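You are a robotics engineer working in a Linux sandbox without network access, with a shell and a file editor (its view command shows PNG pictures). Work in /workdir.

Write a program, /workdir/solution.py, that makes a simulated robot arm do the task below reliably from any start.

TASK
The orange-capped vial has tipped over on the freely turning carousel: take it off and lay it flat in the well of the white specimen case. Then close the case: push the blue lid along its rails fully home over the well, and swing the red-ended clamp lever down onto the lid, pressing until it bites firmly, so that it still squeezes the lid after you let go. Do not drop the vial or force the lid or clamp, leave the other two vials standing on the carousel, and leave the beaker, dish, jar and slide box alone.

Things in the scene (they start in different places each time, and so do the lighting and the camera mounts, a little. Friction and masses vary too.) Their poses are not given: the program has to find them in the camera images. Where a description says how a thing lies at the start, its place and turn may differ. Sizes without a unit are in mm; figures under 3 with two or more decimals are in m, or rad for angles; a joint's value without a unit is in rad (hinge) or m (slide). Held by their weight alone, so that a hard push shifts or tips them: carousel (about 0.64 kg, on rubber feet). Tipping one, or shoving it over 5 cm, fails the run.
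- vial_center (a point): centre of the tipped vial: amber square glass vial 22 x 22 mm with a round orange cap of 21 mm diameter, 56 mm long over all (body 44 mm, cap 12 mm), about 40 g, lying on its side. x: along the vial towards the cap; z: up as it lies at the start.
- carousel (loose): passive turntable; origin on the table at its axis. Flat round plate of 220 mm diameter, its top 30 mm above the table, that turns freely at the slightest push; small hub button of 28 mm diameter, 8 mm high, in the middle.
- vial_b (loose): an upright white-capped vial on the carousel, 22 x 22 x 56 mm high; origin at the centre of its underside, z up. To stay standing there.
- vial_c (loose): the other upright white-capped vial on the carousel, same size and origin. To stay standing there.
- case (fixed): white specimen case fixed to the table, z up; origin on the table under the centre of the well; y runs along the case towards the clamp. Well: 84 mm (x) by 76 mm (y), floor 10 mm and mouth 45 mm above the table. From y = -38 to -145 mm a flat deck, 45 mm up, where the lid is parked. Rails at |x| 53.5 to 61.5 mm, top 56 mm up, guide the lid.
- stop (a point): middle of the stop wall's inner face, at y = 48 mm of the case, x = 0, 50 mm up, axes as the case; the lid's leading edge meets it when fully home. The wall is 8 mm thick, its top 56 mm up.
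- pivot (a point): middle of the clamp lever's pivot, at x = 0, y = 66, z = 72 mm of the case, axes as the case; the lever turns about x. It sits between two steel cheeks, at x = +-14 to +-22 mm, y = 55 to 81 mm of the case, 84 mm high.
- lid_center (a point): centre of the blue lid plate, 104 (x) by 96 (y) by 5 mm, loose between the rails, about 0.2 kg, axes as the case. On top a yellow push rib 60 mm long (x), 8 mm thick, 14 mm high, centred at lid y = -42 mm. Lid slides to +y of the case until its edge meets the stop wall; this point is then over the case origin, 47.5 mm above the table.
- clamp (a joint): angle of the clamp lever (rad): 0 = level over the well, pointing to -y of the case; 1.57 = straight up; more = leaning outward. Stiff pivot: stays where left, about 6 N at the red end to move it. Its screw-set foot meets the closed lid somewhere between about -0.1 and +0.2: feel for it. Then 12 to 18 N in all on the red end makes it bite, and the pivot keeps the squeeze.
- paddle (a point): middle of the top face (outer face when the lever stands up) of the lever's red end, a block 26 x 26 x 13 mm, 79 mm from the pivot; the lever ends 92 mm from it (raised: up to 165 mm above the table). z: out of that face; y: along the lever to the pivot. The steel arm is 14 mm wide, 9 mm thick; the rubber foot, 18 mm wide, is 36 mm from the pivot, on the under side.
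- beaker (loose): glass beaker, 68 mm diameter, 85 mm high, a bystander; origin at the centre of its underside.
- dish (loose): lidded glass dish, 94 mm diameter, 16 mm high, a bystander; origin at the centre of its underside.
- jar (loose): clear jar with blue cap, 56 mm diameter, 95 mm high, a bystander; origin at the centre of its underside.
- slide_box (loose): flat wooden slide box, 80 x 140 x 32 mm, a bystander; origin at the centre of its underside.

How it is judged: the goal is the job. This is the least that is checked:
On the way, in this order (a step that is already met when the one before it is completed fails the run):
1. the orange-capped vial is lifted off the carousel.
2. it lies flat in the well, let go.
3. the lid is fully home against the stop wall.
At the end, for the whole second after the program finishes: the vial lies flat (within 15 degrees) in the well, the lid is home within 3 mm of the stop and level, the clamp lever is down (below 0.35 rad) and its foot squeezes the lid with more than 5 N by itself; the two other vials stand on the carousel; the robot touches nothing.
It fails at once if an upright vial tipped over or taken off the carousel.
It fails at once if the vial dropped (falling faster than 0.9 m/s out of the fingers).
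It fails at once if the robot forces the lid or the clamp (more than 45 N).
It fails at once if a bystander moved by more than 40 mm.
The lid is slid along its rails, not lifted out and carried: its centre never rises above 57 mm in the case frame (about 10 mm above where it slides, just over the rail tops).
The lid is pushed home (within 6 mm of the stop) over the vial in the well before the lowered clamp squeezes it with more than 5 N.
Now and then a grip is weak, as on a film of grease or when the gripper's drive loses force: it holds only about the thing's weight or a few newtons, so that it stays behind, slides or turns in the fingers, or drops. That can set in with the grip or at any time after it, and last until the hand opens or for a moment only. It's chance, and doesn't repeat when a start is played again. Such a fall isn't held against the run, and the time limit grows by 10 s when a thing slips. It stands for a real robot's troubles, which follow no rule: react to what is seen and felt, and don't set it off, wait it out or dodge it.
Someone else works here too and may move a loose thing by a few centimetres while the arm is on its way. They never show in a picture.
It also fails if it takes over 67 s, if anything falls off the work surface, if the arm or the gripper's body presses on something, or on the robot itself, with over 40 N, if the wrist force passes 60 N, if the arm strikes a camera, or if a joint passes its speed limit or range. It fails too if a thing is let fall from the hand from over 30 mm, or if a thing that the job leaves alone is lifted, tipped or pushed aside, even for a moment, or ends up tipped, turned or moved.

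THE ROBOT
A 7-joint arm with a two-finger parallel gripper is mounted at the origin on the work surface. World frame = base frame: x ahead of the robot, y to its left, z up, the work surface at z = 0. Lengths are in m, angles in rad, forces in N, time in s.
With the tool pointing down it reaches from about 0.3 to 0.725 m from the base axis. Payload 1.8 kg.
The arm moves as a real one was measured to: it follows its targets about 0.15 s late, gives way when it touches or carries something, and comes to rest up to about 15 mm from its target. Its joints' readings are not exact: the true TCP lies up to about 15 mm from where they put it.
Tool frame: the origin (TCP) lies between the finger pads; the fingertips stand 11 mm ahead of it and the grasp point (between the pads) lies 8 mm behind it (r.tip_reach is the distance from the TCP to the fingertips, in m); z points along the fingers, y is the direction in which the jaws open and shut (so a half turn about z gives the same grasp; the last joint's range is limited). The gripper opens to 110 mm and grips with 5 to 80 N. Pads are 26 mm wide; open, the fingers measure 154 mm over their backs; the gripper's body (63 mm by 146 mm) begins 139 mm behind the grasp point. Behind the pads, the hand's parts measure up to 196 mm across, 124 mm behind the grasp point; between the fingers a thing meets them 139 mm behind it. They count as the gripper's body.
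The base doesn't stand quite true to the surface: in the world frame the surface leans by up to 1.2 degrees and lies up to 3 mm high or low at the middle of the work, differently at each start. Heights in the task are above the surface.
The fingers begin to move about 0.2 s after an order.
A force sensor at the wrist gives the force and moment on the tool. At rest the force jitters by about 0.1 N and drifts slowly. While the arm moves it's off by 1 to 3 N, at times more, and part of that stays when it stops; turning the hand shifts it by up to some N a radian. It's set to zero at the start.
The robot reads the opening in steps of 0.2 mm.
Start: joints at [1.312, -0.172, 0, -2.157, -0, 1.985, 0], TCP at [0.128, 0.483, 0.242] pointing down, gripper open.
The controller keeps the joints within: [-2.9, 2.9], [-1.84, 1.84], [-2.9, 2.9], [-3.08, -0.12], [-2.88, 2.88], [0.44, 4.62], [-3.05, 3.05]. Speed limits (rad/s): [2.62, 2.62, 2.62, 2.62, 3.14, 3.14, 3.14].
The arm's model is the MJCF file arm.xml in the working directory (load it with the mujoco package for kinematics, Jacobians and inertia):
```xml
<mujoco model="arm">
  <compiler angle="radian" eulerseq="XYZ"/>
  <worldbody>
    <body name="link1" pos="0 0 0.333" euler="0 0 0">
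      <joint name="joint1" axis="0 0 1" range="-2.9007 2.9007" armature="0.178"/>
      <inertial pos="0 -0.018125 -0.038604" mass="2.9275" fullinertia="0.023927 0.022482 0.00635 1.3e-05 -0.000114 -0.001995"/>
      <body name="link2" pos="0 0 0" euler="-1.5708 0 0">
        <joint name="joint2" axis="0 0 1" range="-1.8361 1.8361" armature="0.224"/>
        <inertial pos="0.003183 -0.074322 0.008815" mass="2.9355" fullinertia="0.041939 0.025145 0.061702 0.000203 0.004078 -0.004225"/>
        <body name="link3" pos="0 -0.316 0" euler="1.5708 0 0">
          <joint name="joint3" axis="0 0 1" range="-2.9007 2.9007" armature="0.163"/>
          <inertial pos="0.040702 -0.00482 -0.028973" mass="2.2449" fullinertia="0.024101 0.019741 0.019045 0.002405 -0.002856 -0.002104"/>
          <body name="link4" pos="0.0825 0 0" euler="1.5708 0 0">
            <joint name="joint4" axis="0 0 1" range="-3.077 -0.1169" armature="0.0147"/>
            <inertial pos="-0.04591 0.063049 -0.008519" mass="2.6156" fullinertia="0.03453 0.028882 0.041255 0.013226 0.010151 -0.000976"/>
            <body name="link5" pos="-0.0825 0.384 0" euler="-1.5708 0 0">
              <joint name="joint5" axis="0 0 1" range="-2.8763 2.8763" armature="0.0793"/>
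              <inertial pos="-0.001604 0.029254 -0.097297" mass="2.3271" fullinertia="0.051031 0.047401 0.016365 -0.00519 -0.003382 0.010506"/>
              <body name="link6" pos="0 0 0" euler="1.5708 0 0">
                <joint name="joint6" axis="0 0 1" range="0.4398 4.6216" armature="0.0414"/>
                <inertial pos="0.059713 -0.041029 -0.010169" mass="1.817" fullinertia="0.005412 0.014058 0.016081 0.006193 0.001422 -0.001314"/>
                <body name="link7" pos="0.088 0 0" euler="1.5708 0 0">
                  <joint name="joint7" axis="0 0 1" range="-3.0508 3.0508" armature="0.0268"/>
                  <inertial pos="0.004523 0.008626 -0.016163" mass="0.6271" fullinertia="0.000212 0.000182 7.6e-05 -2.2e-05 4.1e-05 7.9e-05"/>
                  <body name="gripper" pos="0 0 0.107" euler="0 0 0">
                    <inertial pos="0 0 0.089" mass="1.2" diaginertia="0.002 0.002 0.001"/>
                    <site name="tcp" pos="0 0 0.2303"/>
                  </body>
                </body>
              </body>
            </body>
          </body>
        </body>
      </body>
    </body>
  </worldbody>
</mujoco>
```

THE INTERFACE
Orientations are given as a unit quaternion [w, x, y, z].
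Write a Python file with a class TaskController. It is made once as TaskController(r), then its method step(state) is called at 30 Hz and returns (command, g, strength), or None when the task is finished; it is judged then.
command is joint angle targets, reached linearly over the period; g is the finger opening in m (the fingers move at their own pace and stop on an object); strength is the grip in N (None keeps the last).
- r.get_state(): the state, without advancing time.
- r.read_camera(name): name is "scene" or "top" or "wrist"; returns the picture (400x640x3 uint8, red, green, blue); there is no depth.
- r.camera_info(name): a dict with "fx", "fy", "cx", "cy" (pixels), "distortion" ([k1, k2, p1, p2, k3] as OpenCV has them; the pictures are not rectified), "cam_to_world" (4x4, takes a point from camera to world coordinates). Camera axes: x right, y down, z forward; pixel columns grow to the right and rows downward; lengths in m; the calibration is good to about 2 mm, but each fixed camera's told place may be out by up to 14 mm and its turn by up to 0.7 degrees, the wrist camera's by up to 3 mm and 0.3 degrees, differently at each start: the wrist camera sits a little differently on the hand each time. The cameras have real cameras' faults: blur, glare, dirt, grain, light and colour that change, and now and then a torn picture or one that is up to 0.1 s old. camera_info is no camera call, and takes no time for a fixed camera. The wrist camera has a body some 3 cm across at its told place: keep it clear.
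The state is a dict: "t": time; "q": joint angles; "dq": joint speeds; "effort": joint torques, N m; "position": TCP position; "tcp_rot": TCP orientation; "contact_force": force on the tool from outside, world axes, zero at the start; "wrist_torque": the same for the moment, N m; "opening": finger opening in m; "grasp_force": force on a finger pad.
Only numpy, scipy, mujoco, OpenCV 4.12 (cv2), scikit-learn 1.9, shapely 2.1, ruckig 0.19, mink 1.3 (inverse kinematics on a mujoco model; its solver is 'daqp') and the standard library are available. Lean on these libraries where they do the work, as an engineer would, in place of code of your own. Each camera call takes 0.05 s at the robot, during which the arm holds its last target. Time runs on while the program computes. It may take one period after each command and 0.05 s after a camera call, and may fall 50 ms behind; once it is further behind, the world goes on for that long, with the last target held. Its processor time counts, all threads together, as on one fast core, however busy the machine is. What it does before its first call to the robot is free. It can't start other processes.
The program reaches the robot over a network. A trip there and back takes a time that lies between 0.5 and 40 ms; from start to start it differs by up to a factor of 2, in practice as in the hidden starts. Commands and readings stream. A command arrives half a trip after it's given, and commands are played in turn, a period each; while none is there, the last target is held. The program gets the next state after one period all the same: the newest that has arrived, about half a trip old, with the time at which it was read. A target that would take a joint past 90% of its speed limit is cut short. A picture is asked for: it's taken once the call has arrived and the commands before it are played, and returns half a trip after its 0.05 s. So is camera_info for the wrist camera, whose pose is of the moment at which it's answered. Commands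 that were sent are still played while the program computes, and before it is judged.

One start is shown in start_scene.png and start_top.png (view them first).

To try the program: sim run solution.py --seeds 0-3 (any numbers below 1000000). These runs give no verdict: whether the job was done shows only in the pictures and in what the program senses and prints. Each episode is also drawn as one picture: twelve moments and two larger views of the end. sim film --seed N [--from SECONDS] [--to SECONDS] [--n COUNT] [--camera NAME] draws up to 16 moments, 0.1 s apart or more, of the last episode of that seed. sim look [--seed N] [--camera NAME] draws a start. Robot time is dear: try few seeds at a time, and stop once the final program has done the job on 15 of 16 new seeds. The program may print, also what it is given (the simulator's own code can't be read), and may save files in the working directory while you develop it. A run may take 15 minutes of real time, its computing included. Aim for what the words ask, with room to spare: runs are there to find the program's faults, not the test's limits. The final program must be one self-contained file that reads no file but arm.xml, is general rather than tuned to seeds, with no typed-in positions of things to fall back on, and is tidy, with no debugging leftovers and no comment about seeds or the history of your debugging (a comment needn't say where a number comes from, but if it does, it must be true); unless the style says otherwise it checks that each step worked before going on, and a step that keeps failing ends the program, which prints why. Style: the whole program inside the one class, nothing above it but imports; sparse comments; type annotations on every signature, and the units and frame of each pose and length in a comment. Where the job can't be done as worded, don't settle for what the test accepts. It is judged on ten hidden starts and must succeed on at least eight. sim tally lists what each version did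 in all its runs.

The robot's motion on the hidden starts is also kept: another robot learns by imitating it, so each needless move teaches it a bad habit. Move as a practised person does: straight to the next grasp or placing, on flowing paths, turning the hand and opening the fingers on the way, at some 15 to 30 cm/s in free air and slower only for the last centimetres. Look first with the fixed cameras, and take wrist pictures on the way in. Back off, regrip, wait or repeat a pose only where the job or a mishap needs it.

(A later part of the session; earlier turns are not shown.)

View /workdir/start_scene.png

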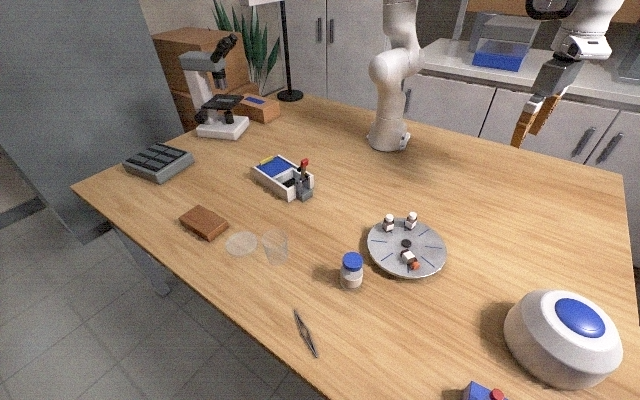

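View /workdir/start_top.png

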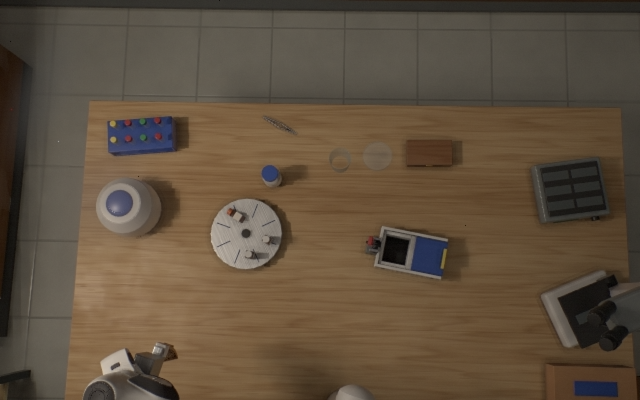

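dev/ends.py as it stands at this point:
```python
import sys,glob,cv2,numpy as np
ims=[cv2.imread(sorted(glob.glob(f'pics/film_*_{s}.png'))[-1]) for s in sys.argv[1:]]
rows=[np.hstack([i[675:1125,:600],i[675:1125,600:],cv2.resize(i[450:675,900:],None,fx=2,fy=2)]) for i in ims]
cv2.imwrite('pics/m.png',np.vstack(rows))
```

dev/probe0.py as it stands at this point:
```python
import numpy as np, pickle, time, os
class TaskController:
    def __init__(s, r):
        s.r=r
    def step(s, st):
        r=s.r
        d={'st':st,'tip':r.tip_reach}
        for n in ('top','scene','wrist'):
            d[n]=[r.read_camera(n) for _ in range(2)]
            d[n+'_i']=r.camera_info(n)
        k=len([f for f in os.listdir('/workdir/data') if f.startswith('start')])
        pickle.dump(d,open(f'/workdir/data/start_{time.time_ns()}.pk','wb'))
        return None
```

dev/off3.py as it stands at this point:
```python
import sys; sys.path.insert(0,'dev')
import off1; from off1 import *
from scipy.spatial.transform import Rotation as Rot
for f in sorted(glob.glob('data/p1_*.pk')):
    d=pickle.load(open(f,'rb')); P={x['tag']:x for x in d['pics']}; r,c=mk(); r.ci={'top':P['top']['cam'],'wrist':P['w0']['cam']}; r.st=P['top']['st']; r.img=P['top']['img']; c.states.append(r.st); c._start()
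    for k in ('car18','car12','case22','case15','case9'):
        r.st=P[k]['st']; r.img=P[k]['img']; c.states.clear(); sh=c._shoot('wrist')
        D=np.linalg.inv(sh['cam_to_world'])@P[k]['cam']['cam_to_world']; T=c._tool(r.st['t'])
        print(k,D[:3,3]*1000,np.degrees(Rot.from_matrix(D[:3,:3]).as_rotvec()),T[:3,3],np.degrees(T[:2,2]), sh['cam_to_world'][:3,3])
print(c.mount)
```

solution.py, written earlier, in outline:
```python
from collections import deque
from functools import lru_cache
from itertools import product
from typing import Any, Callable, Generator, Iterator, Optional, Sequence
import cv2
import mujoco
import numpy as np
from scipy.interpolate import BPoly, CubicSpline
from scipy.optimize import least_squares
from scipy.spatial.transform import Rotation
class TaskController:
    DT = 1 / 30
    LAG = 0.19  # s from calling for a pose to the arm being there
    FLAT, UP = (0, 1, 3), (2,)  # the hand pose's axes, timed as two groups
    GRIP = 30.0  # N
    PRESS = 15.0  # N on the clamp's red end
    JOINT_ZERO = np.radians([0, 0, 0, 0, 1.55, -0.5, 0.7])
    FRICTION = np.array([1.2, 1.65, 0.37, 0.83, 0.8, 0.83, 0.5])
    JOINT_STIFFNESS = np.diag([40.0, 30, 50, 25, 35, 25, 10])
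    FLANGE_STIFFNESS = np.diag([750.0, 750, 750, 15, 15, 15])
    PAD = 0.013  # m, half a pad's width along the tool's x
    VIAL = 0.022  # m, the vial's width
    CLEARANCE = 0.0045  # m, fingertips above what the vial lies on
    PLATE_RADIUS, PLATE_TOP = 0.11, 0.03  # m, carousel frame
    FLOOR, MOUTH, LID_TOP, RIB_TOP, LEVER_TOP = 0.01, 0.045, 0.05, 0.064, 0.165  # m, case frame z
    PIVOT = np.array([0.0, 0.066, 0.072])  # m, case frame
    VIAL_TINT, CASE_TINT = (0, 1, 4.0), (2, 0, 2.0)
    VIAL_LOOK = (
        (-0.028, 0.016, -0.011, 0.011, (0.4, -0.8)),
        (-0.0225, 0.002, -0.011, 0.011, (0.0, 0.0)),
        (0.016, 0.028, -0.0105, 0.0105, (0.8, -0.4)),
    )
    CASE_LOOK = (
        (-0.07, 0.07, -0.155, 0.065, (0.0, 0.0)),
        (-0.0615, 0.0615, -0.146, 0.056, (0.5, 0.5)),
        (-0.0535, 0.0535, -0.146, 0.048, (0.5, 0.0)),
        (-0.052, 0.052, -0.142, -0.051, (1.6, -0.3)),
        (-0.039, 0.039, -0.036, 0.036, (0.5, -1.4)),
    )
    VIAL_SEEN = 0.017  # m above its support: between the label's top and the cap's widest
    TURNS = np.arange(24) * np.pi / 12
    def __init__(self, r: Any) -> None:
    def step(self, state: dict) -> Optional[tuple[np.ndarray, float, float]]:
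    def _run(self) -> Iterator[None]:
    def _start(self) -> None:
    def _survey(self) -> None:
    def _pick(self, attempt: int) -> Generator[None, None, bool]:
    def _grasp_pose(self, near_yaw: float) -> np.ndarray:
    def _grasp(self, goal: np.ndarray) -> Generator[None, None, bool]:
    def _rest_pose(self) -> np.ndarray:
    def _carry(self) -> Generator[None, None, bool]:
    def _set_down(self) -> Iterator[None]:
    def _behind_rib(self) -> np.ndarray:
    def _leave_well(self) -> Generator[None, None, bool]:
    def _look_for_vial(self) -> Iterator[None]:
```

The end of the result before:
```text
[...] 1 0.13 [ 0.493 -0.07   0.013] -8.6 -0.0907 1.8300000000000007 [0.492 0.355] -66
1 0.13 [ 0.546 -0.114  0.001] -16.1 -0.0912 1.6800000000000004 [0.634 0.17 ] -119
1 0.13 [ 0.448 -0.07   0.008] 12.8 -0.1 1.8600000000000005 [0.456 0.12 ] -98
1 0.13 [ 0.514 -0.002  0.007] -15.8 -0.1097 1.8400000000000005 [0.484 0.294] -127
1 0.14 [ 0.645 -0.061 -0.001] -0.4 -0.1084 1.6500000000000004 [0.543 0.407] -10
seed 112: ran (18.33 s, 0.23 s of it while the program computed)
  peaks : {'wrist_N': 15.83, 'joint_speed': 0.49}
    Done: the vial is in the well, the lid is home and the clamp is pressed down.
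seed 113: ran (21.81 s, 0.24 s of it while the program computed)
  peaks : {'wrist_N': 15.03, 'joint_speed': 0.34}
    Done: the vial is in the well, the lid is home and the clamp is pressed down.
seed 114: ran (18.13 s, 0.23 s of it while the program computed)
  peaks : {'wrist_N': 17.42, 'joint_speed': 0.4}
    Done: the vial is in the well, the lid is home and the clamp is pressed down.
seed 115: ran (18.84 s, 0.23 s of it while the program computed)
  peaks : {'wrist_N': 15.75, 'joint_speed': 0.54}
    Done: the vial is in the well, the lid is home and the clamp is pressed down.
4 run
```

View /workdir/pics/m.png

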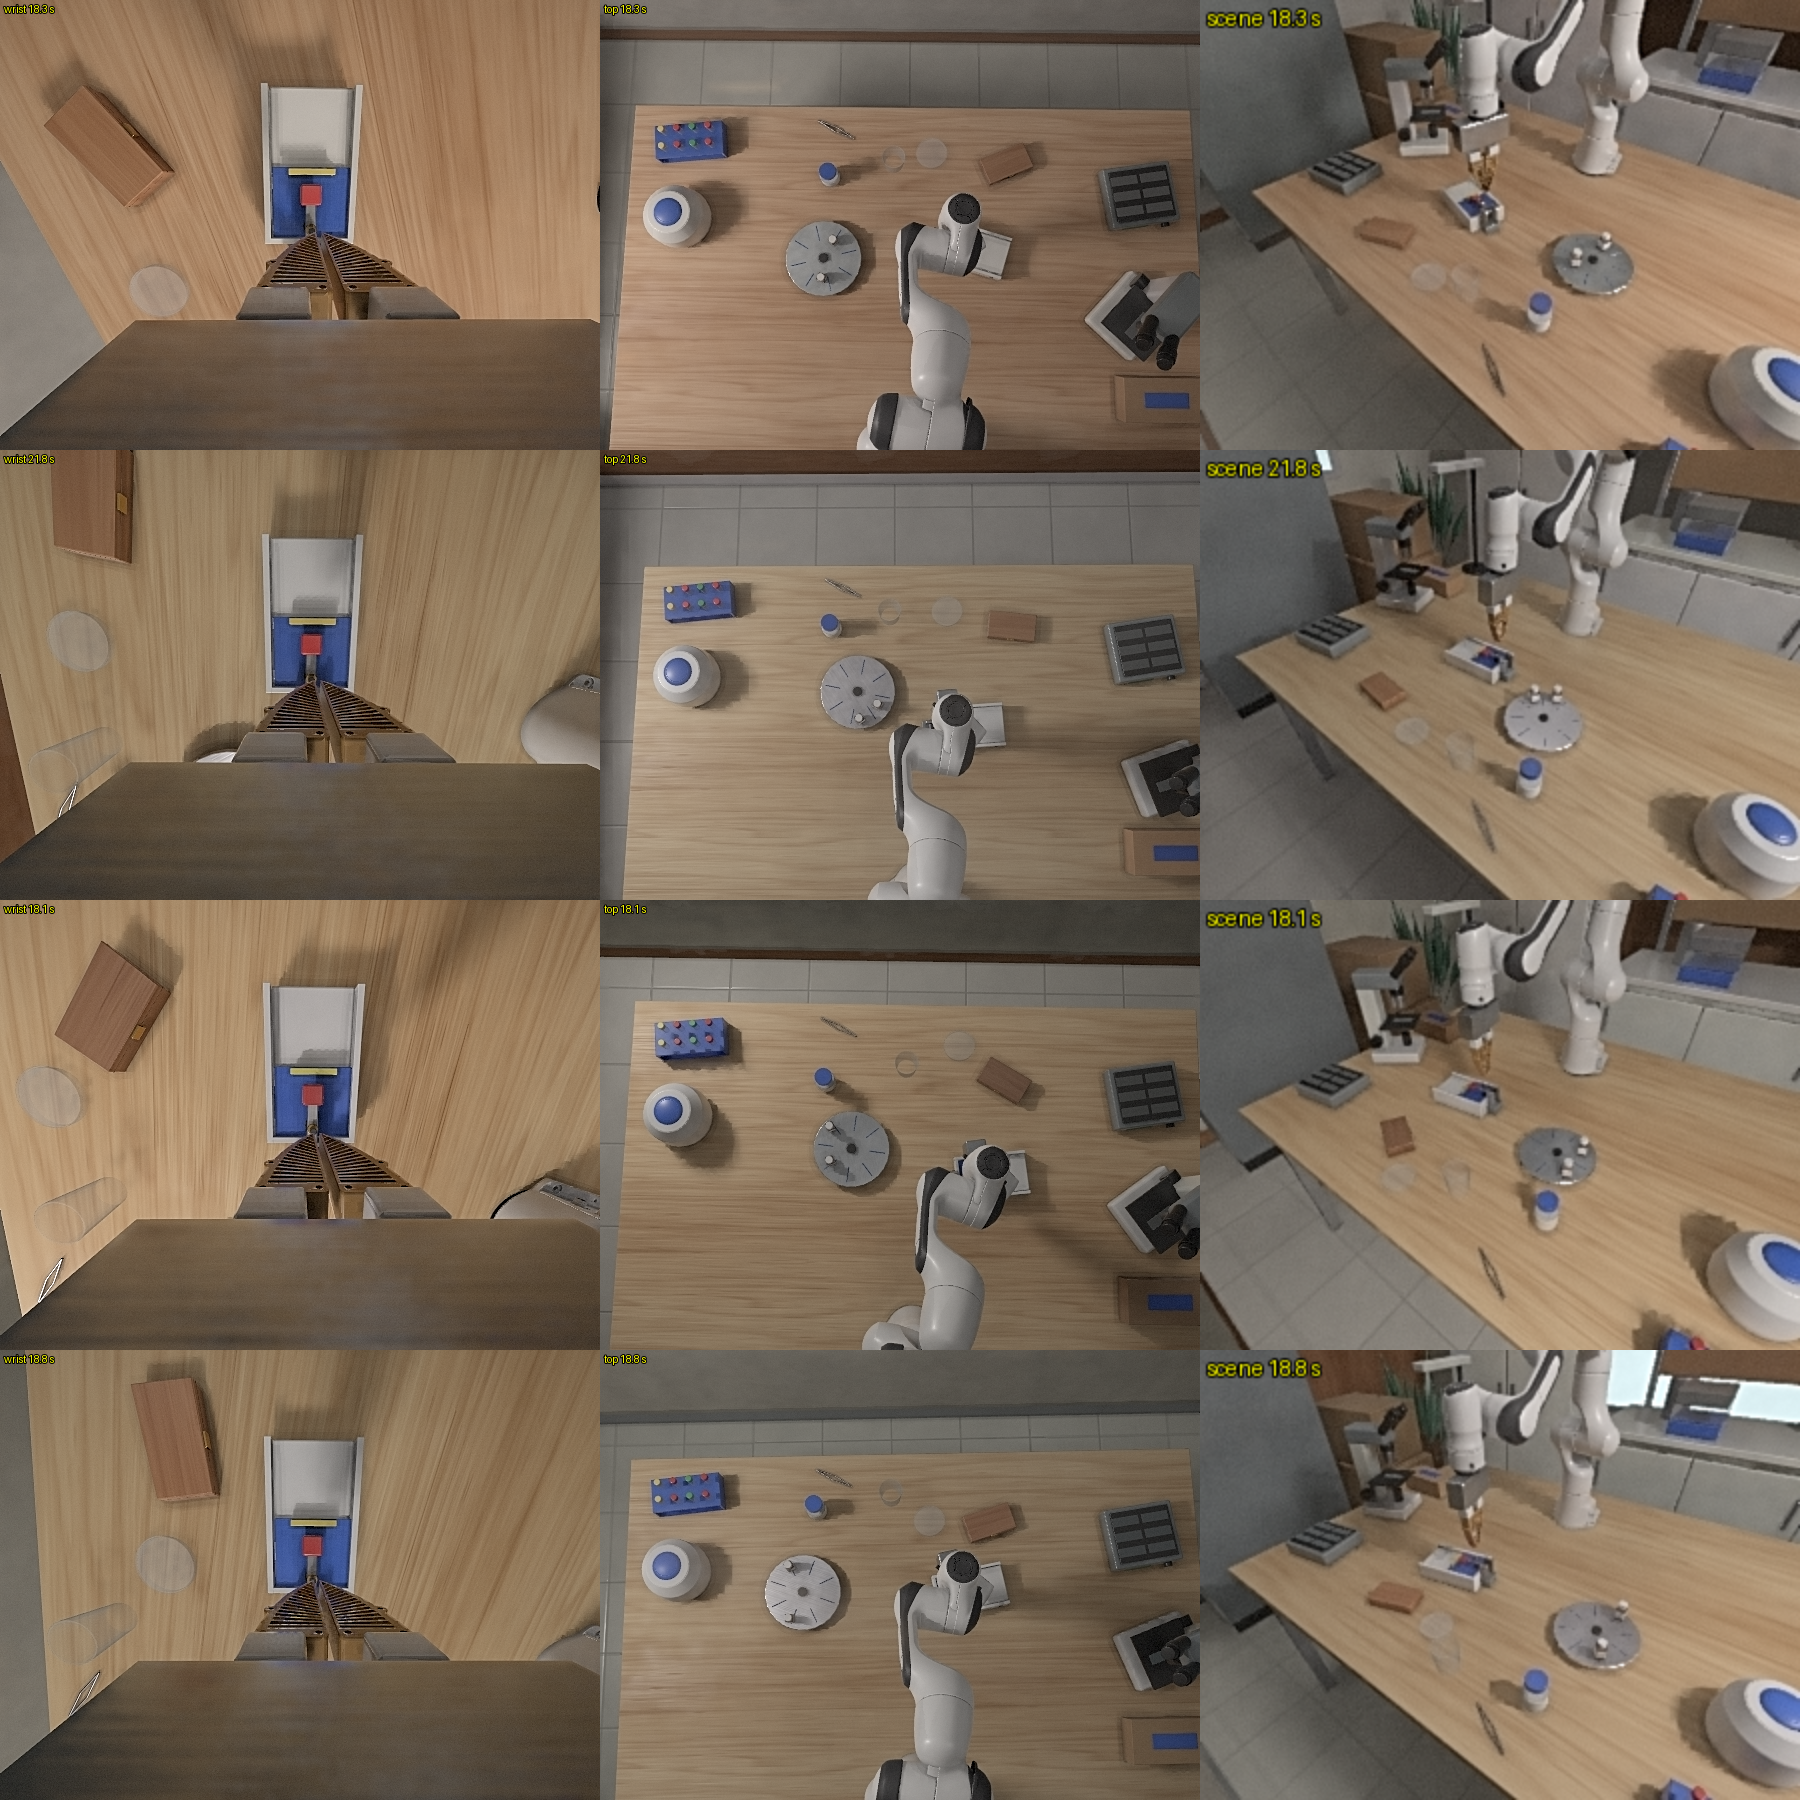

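```bash
cd /workdir && cp $(sim film --seed 113 --from 2 --to 13 --n 16 --camera wrist | awk '{print $2}') pics/m.png
```

View /workdir/pics/m.png

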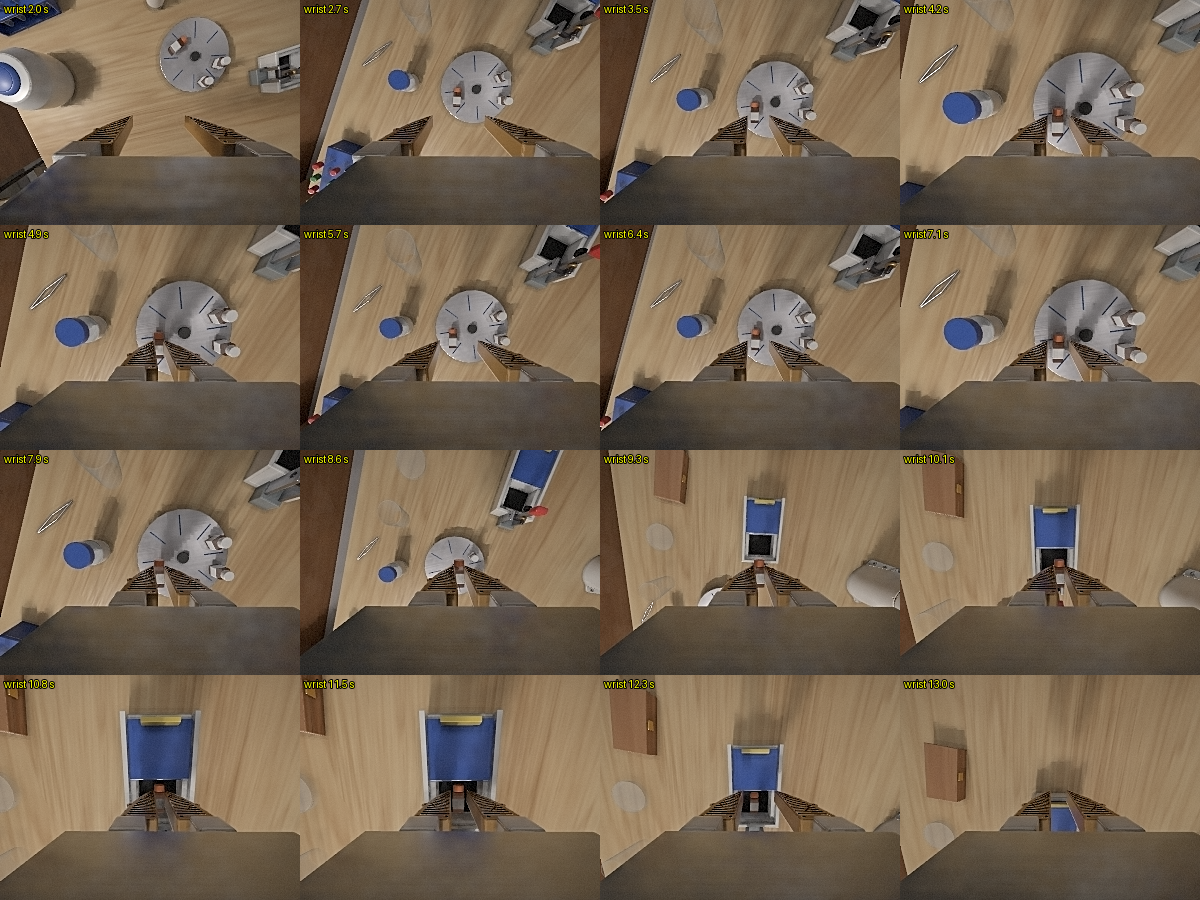

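```bash
cd /workdir && a=$(sim film --seed 113 --from 4.3 --to 5.4 --n 12 --camera wrist | awk '{print $2}'); b=$(sim film --seed 110 --from 3.8 --to 4.9 --n 12 --camera wrist | awk '{print $2}'); python - $a $b <<'E'
import sys,cv2,numpy as np
rows=[]
for f in sys.argv[1:]:
    i=cv2.imread(f); print(i.shape); h=i.shape[0]//3; w=i.shape[1]//4
    t=[cv2.resize(i[r*h+int(h*.38):r*h+int(h*.72),c*w+int(w*.38):c*w+int(w*.68)],(300,255),interpolation=cv2.INTER_CUBIC) for r in range(3) for c in range(4)]
    rows+=[np.hstack(t[:6]),np.hstack(t[6:])]
cv2.imwrite('pics/m.png',np.vstack(rows))
E
```

View /workdir/pics/m.png

```text
(675, 1200, 3)
(675, 1200, 3)
```

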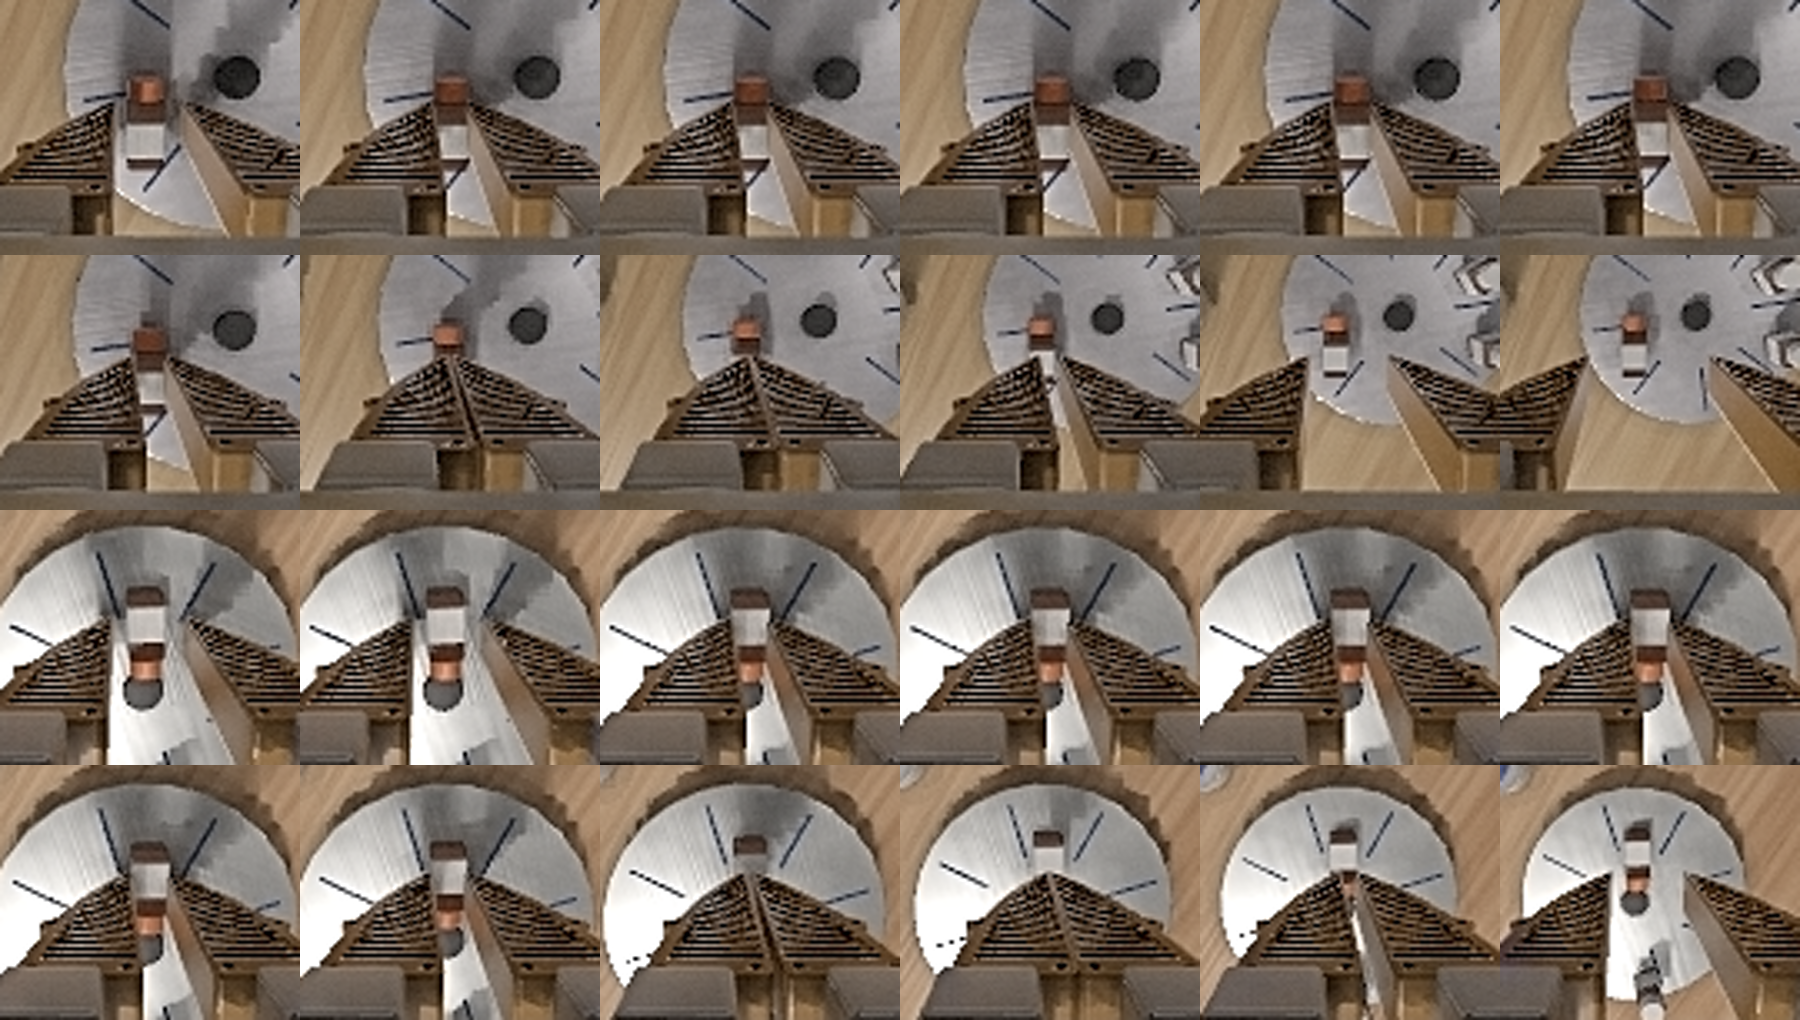

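```bash
cd /workdir && sim run solution.py --seeds 116-119 | grep -v -E "printed|drawn" | sed "s/(forces smoothed.*limit)//"; python dev/ends.py 116 117 118 119
```

View /workdir/pics/m.png

```text
seed 116: ran (1.91 s, 0.33 s of it while the program computed)
  peaks : {'wrist_N': 0.04, 'joint_speed': 0.0}
    Stopped at 0.0 s: the top camera does not show the carousel and the case.
seed 117: ran (18.94 s, 0.23 s of it while the program computed)
  peaks : {'wrist_N': 14.85, 'joint_speed': 0.28}
    Done: the vial is in the well, the lid is home and the clamp is pressed down.
seed 118: ran (18.65 s, 0.24 s of it while the program computed)
  peaks : {'wrist_N': 16.83, 'joint_speed': 0.27}
    Done: the vial is in the well, the lid is home and the clamp is pressed down.
seed 119: ran (18.12 s, 0.24 s of it while the program computed)
  peaks : {'wrist_N': 15.61, 'joint_speed': 0.37}
    Done: the vial is in the well, the lid is home and the clamp is pressed down.
4 run
Traceback (most recent call last):
  File "/workdir/dev/ends.py", line 2, in <module>
    ims=[cv2.imread(sorted(glob.glob(f'pics/film_*_{s}.png'))[-1]) for s in sys.argv[1:]]
                    ~~~~~~~~~~~~~~~~~~~~~~~~~~~~~~~~~~~~~~~~~^^^^
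IndexError: list index out of range
```

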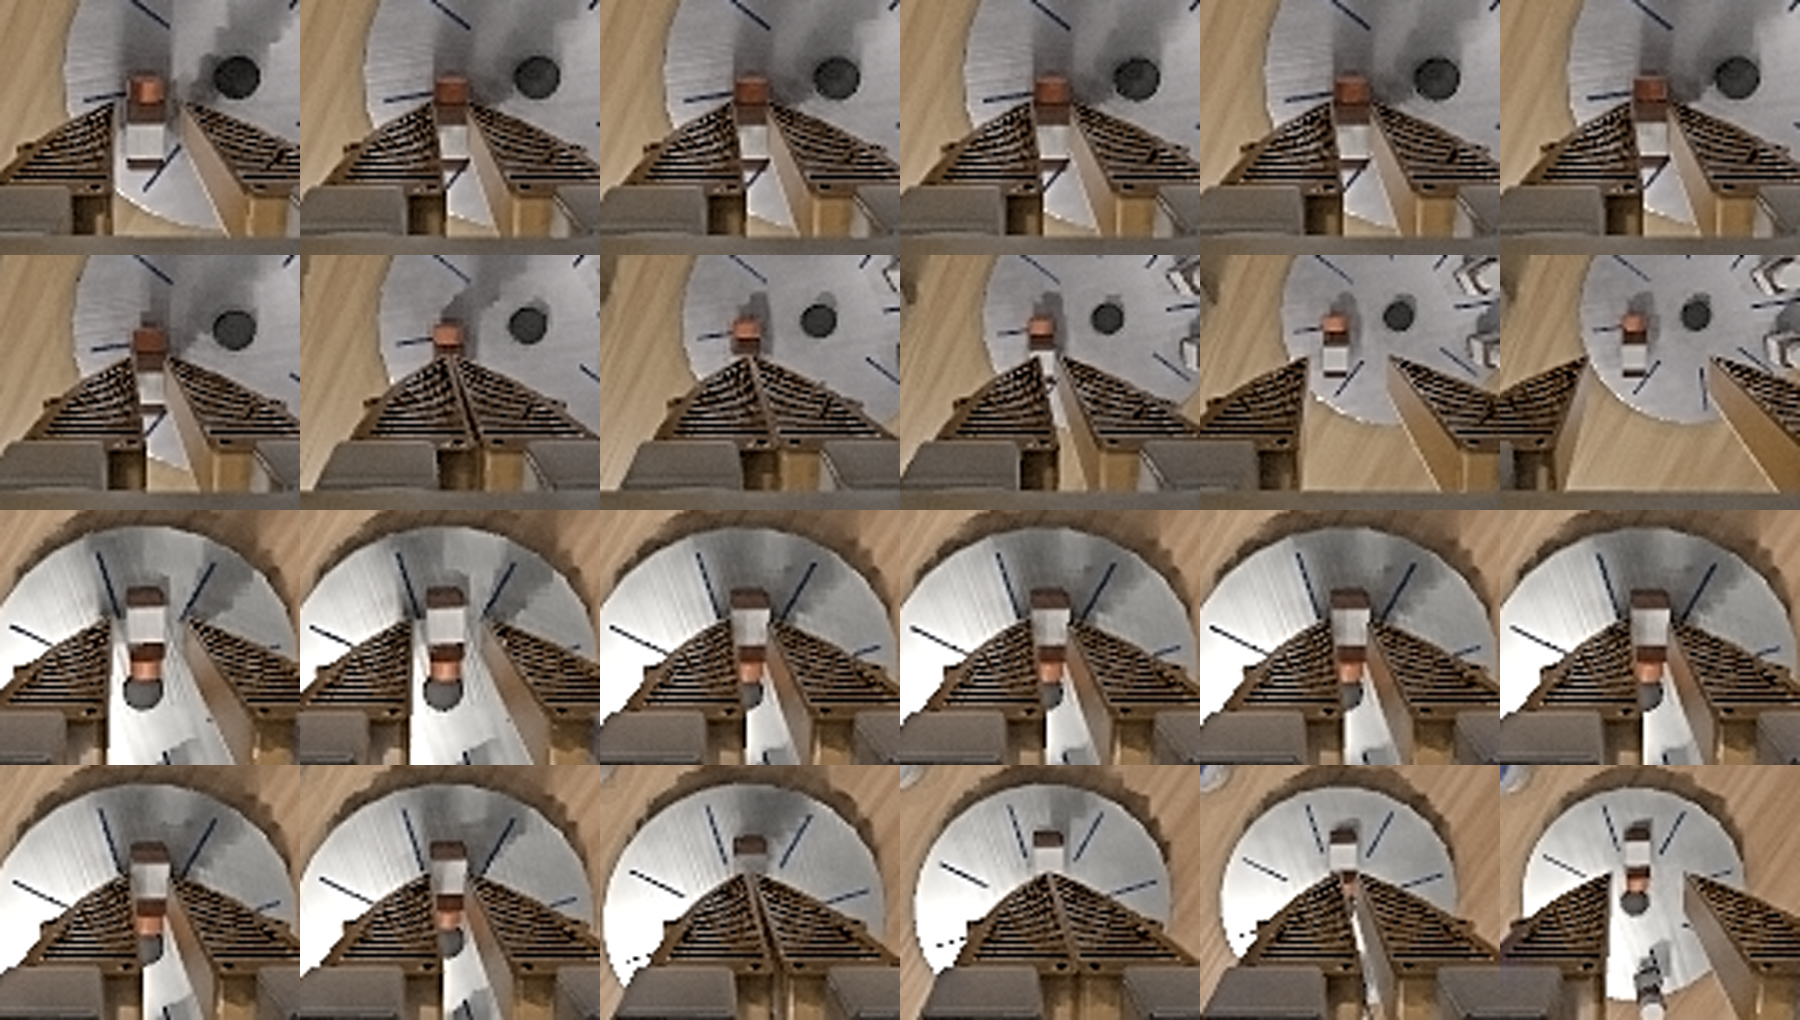

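```bash
cd /workdir && sim run dev/probe0.py --seeds 116 | head -1; cat > dev/off3.py <<'E'
import sys; sys.path.insert(0,'.')
import pickle,glob,time,numpy as np,cv2
from solution import TaskController
class R:
    tip_reach=.011
    def read_camera(s,n): return s.img
    def get_state(s): return s.st
    def camera_info(s,n): return s.ci[n]
for f in sorted(glob.glob('data/start_*.pk')):
    d=pickle.load(open(f,'rb')); r=R(); c=TaskController(r); r.ci={n:d[n+'_i'] for n in('top','wrist')}; r.st=d['st']; r.img=d['top'][0]; c.states.append(r.st); c._start()
    o=[]
    for n in ('_match_plate','_match_case','_fit_edges','_measure_lid','_find_vial'):
        def w(*a,_f=getattr(c,n),_n=n,**k): v=_f(*a,**k); o.append((_n[-4:],round(v[0],2) if isinstance(v,tuple) else v)); return v
        setattr(c,n,w)
    try: c._survey()
    except RuntimeError as e: print('FAIL')
    print(o[:7],c.plate[:2,3].round(3),c.case[:2,3].round(3))
cv2.imwrite('pics/m.png',cv2.resize(np.hstack([d['top'][0],d['scene'][0]])[...,::-1],None,fx=1.5,fy=1.5))
E
python dev/off3.py
```

View /workdir/pics/m.png

```text
seed 116: ran (1.62 s)
[('late', 0.94), ('case', 0.78), ('case', 0.79), ('dges', 163), ('dges', 311), ('_lid', True), ('vial', True)] [0.548 0.316] [ 0.583 -0.134]
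[('late', 0.84), ('case', 0.79), ('case', 0.79), ('dges', 161), ('dges', 342), ('_lid', True), ('vial', True)] [0.612 0.192] [ 0.454 -0.169]
[('late', 0.94), ('case', 0.85), ('case', 0.85), ('dges', 186), ('dges', 348), ('_lid', True), ('vial', True)] [0.48  0.204] [ 0.434 -0.128]
[('late', 0.93), ('case', 0.82), ('case', 0.82), ('dges', 181), ('dges', 331), ('_lid', True), ('vial', True)] [0.592 0.156] [ 0.522 -0.167]
[('late', 0.93), ('case', 0.68), ('case', 0.69), ('dges', 189), ('dges', 361), ('_lid', True), ('vial', True)] [0.548 0.264] [0.523 0.003]
[('late', 0.92), ('case', 0.78), ('case', 0.78), ('dges', 192), ('dges', 330), ('_lid', True), ('vial', True)] [0.448 0.264] [ 0.565 -0.23 ]
[('late', 0.94), ('case', 0.81), ('case', 0.81), ('dges', 162), ('dges', 341), ('_lid', True), ('vial', True)] [0.44 0.16] [ 0.426 -0.216]
[('late', 0.94), ('case', 0.79), ('case', 0.82), ('dges', 192), ('dges', 339), ('_lid', True), ('vial', True)] [0.46  0.252] [ 0.552 -0.151]
[('late', 0.95), ('case', 0.76), ('case', 0.75), ('dges', 163), ('dges', 338), ('_lid', True), ('vial', True)] [0.568 0.148] [ 0.495 -0.177]
[('late', 0.9), ('case', 0.73), ('case', 0.78), ('dges', 178), ('dges', 348), ('_lid', True), ('vial', True)] [0.4   0.324] [ 0.468 -0.27 ]
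[('late', 0.92), ('case', 0.73), ('case', 0.74), ('dges', 145), ('dges', 347), ('_lid', True), ('vial', True)] [0.44  0.368] [ 0.636 -0.078]
[('late', 0.93), ('case', 0.73), ('case', 0.74), ('dges', 125), ('dges', 346), ('_lid', True), ('vial', True)] [0.504 0.236] [ 0.602 -0.077]
[('late', 0.93), ('case', 0.68), ('case', 0.68), ('dges', 180), ('dges', 342), ('_lid', True), ('vial', True)] [0.516 0.316] [ 0.493 -0.07 ]
[('late', 0.86), ('case', 0.79), ('case', 0.79), ('dges', 195), ('dges', 328), ('_lid', True), ('vial', True)] [0.58  0.164] [ 0.546 -0.114]
[('late', 0.94), ('case', 0.77), ('case', 0.77), ('dges', 200), ('dges', 348), ('_lid', True), ('vial', True)] [0.484 0.168] [ 0.448 -0.07 ]
[('late', 0.93), ('case', 0.75), ('case', 0.75), ('dges', 194), ('dges', 350), ('_lid', True), ('vial', True)] [0.516 0.268] [ 0.514 -0.002]
[('late', 0.87), ('case', 0.8), ('case', 0.81), ('dges', 166), ('dges', 314), ('_lid', True), ('vial', True)] [0.556 0.336] [ 0.645 -0.061]
FAIL
[('late', 0.45), ('case', 0.59), ('late', 0.45), ('case', 0.59), ('late', 0.45), ('case', 0.59), ('late', 0.45)] [ 0.476 -0.084] [ 0.46  -0.048]
```

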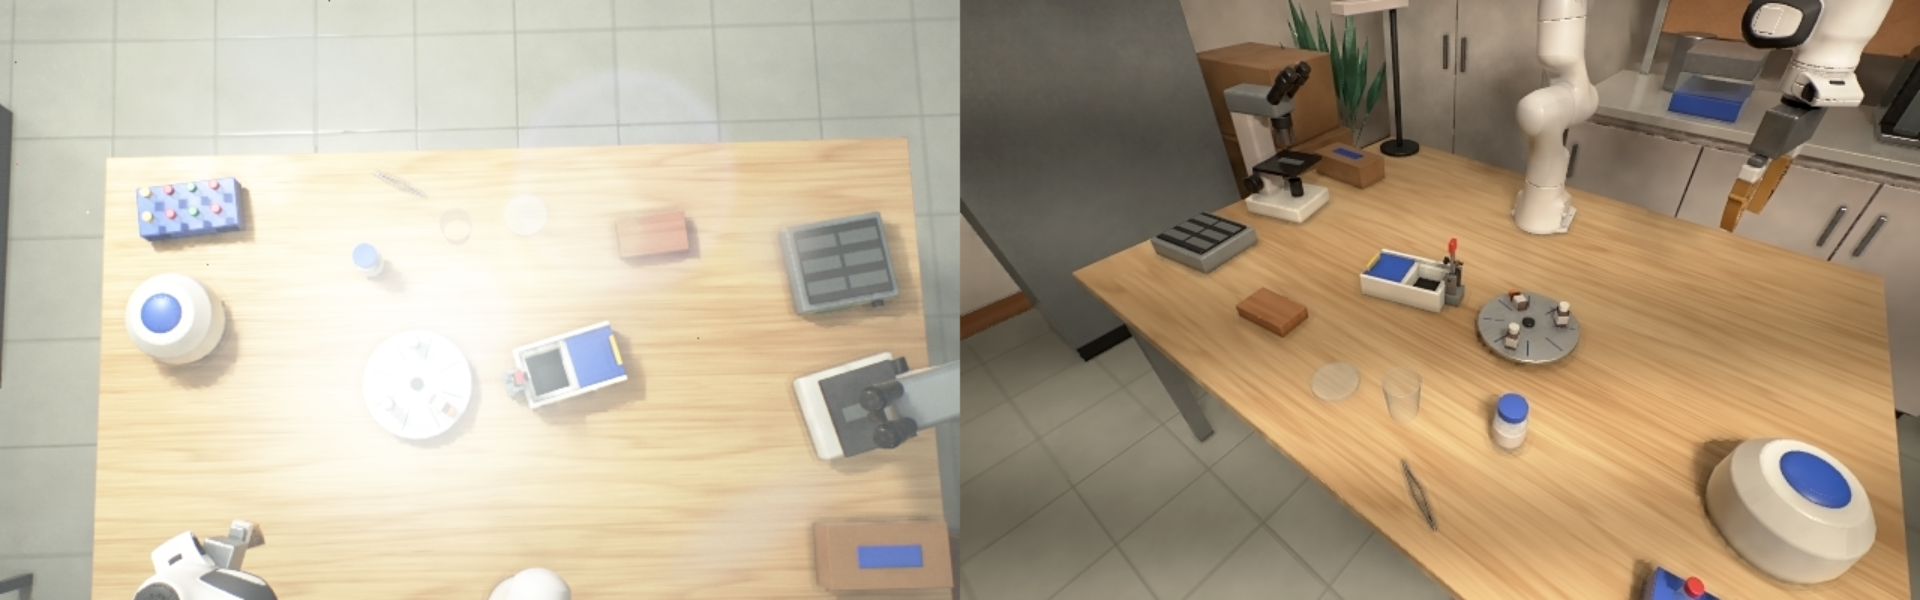

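```bash
cd /workdir && python - <<'E'
import pickle,glob,numpy as np,cv2
T=[]
for f in sorted(glob.glob('data/start_*.pk')):
    d=pickle.load(open(f,'rb'))
    T.append(np.hstack([cv2.resize(d[n][0],(208,130),interpolation=cv2.INTER_AREA) for n in('top','scene','wrist')]))
A=np.vstack([np.hstack(T[i:i+3]) for i in range(0,18,3)])
rows=[]
for s in (6,):
    S=pickle.load(open(f'data/s{s}.pk','rb'))['shots'][1:]
    t=[cv2.resize(x['image'],(312,141),interpolation=cv2.INTER_AREA) for x in S][:18]; t+=[t[0]*0]*(18-len(t))
    rows+=[np.hstack(t[i:i+6]) for i in (0,6,12)]
cv2.imwrite('pics/m.png',np.vstack([A]+rows)[...,::-1])
d=pickle.load(open(f,'rb')); im=d['top'][0]
print(im[256,278],im[270,270],im[245,365],im[200,278],im[310,270],im[300,480], im[240,395])
E
```

View /workdir/pics/m.png

```text
[230 234 235] [255 255 255] [176 182 181] [254 253 248] [253 250 238] [235 212 169] [161 184 240]
```

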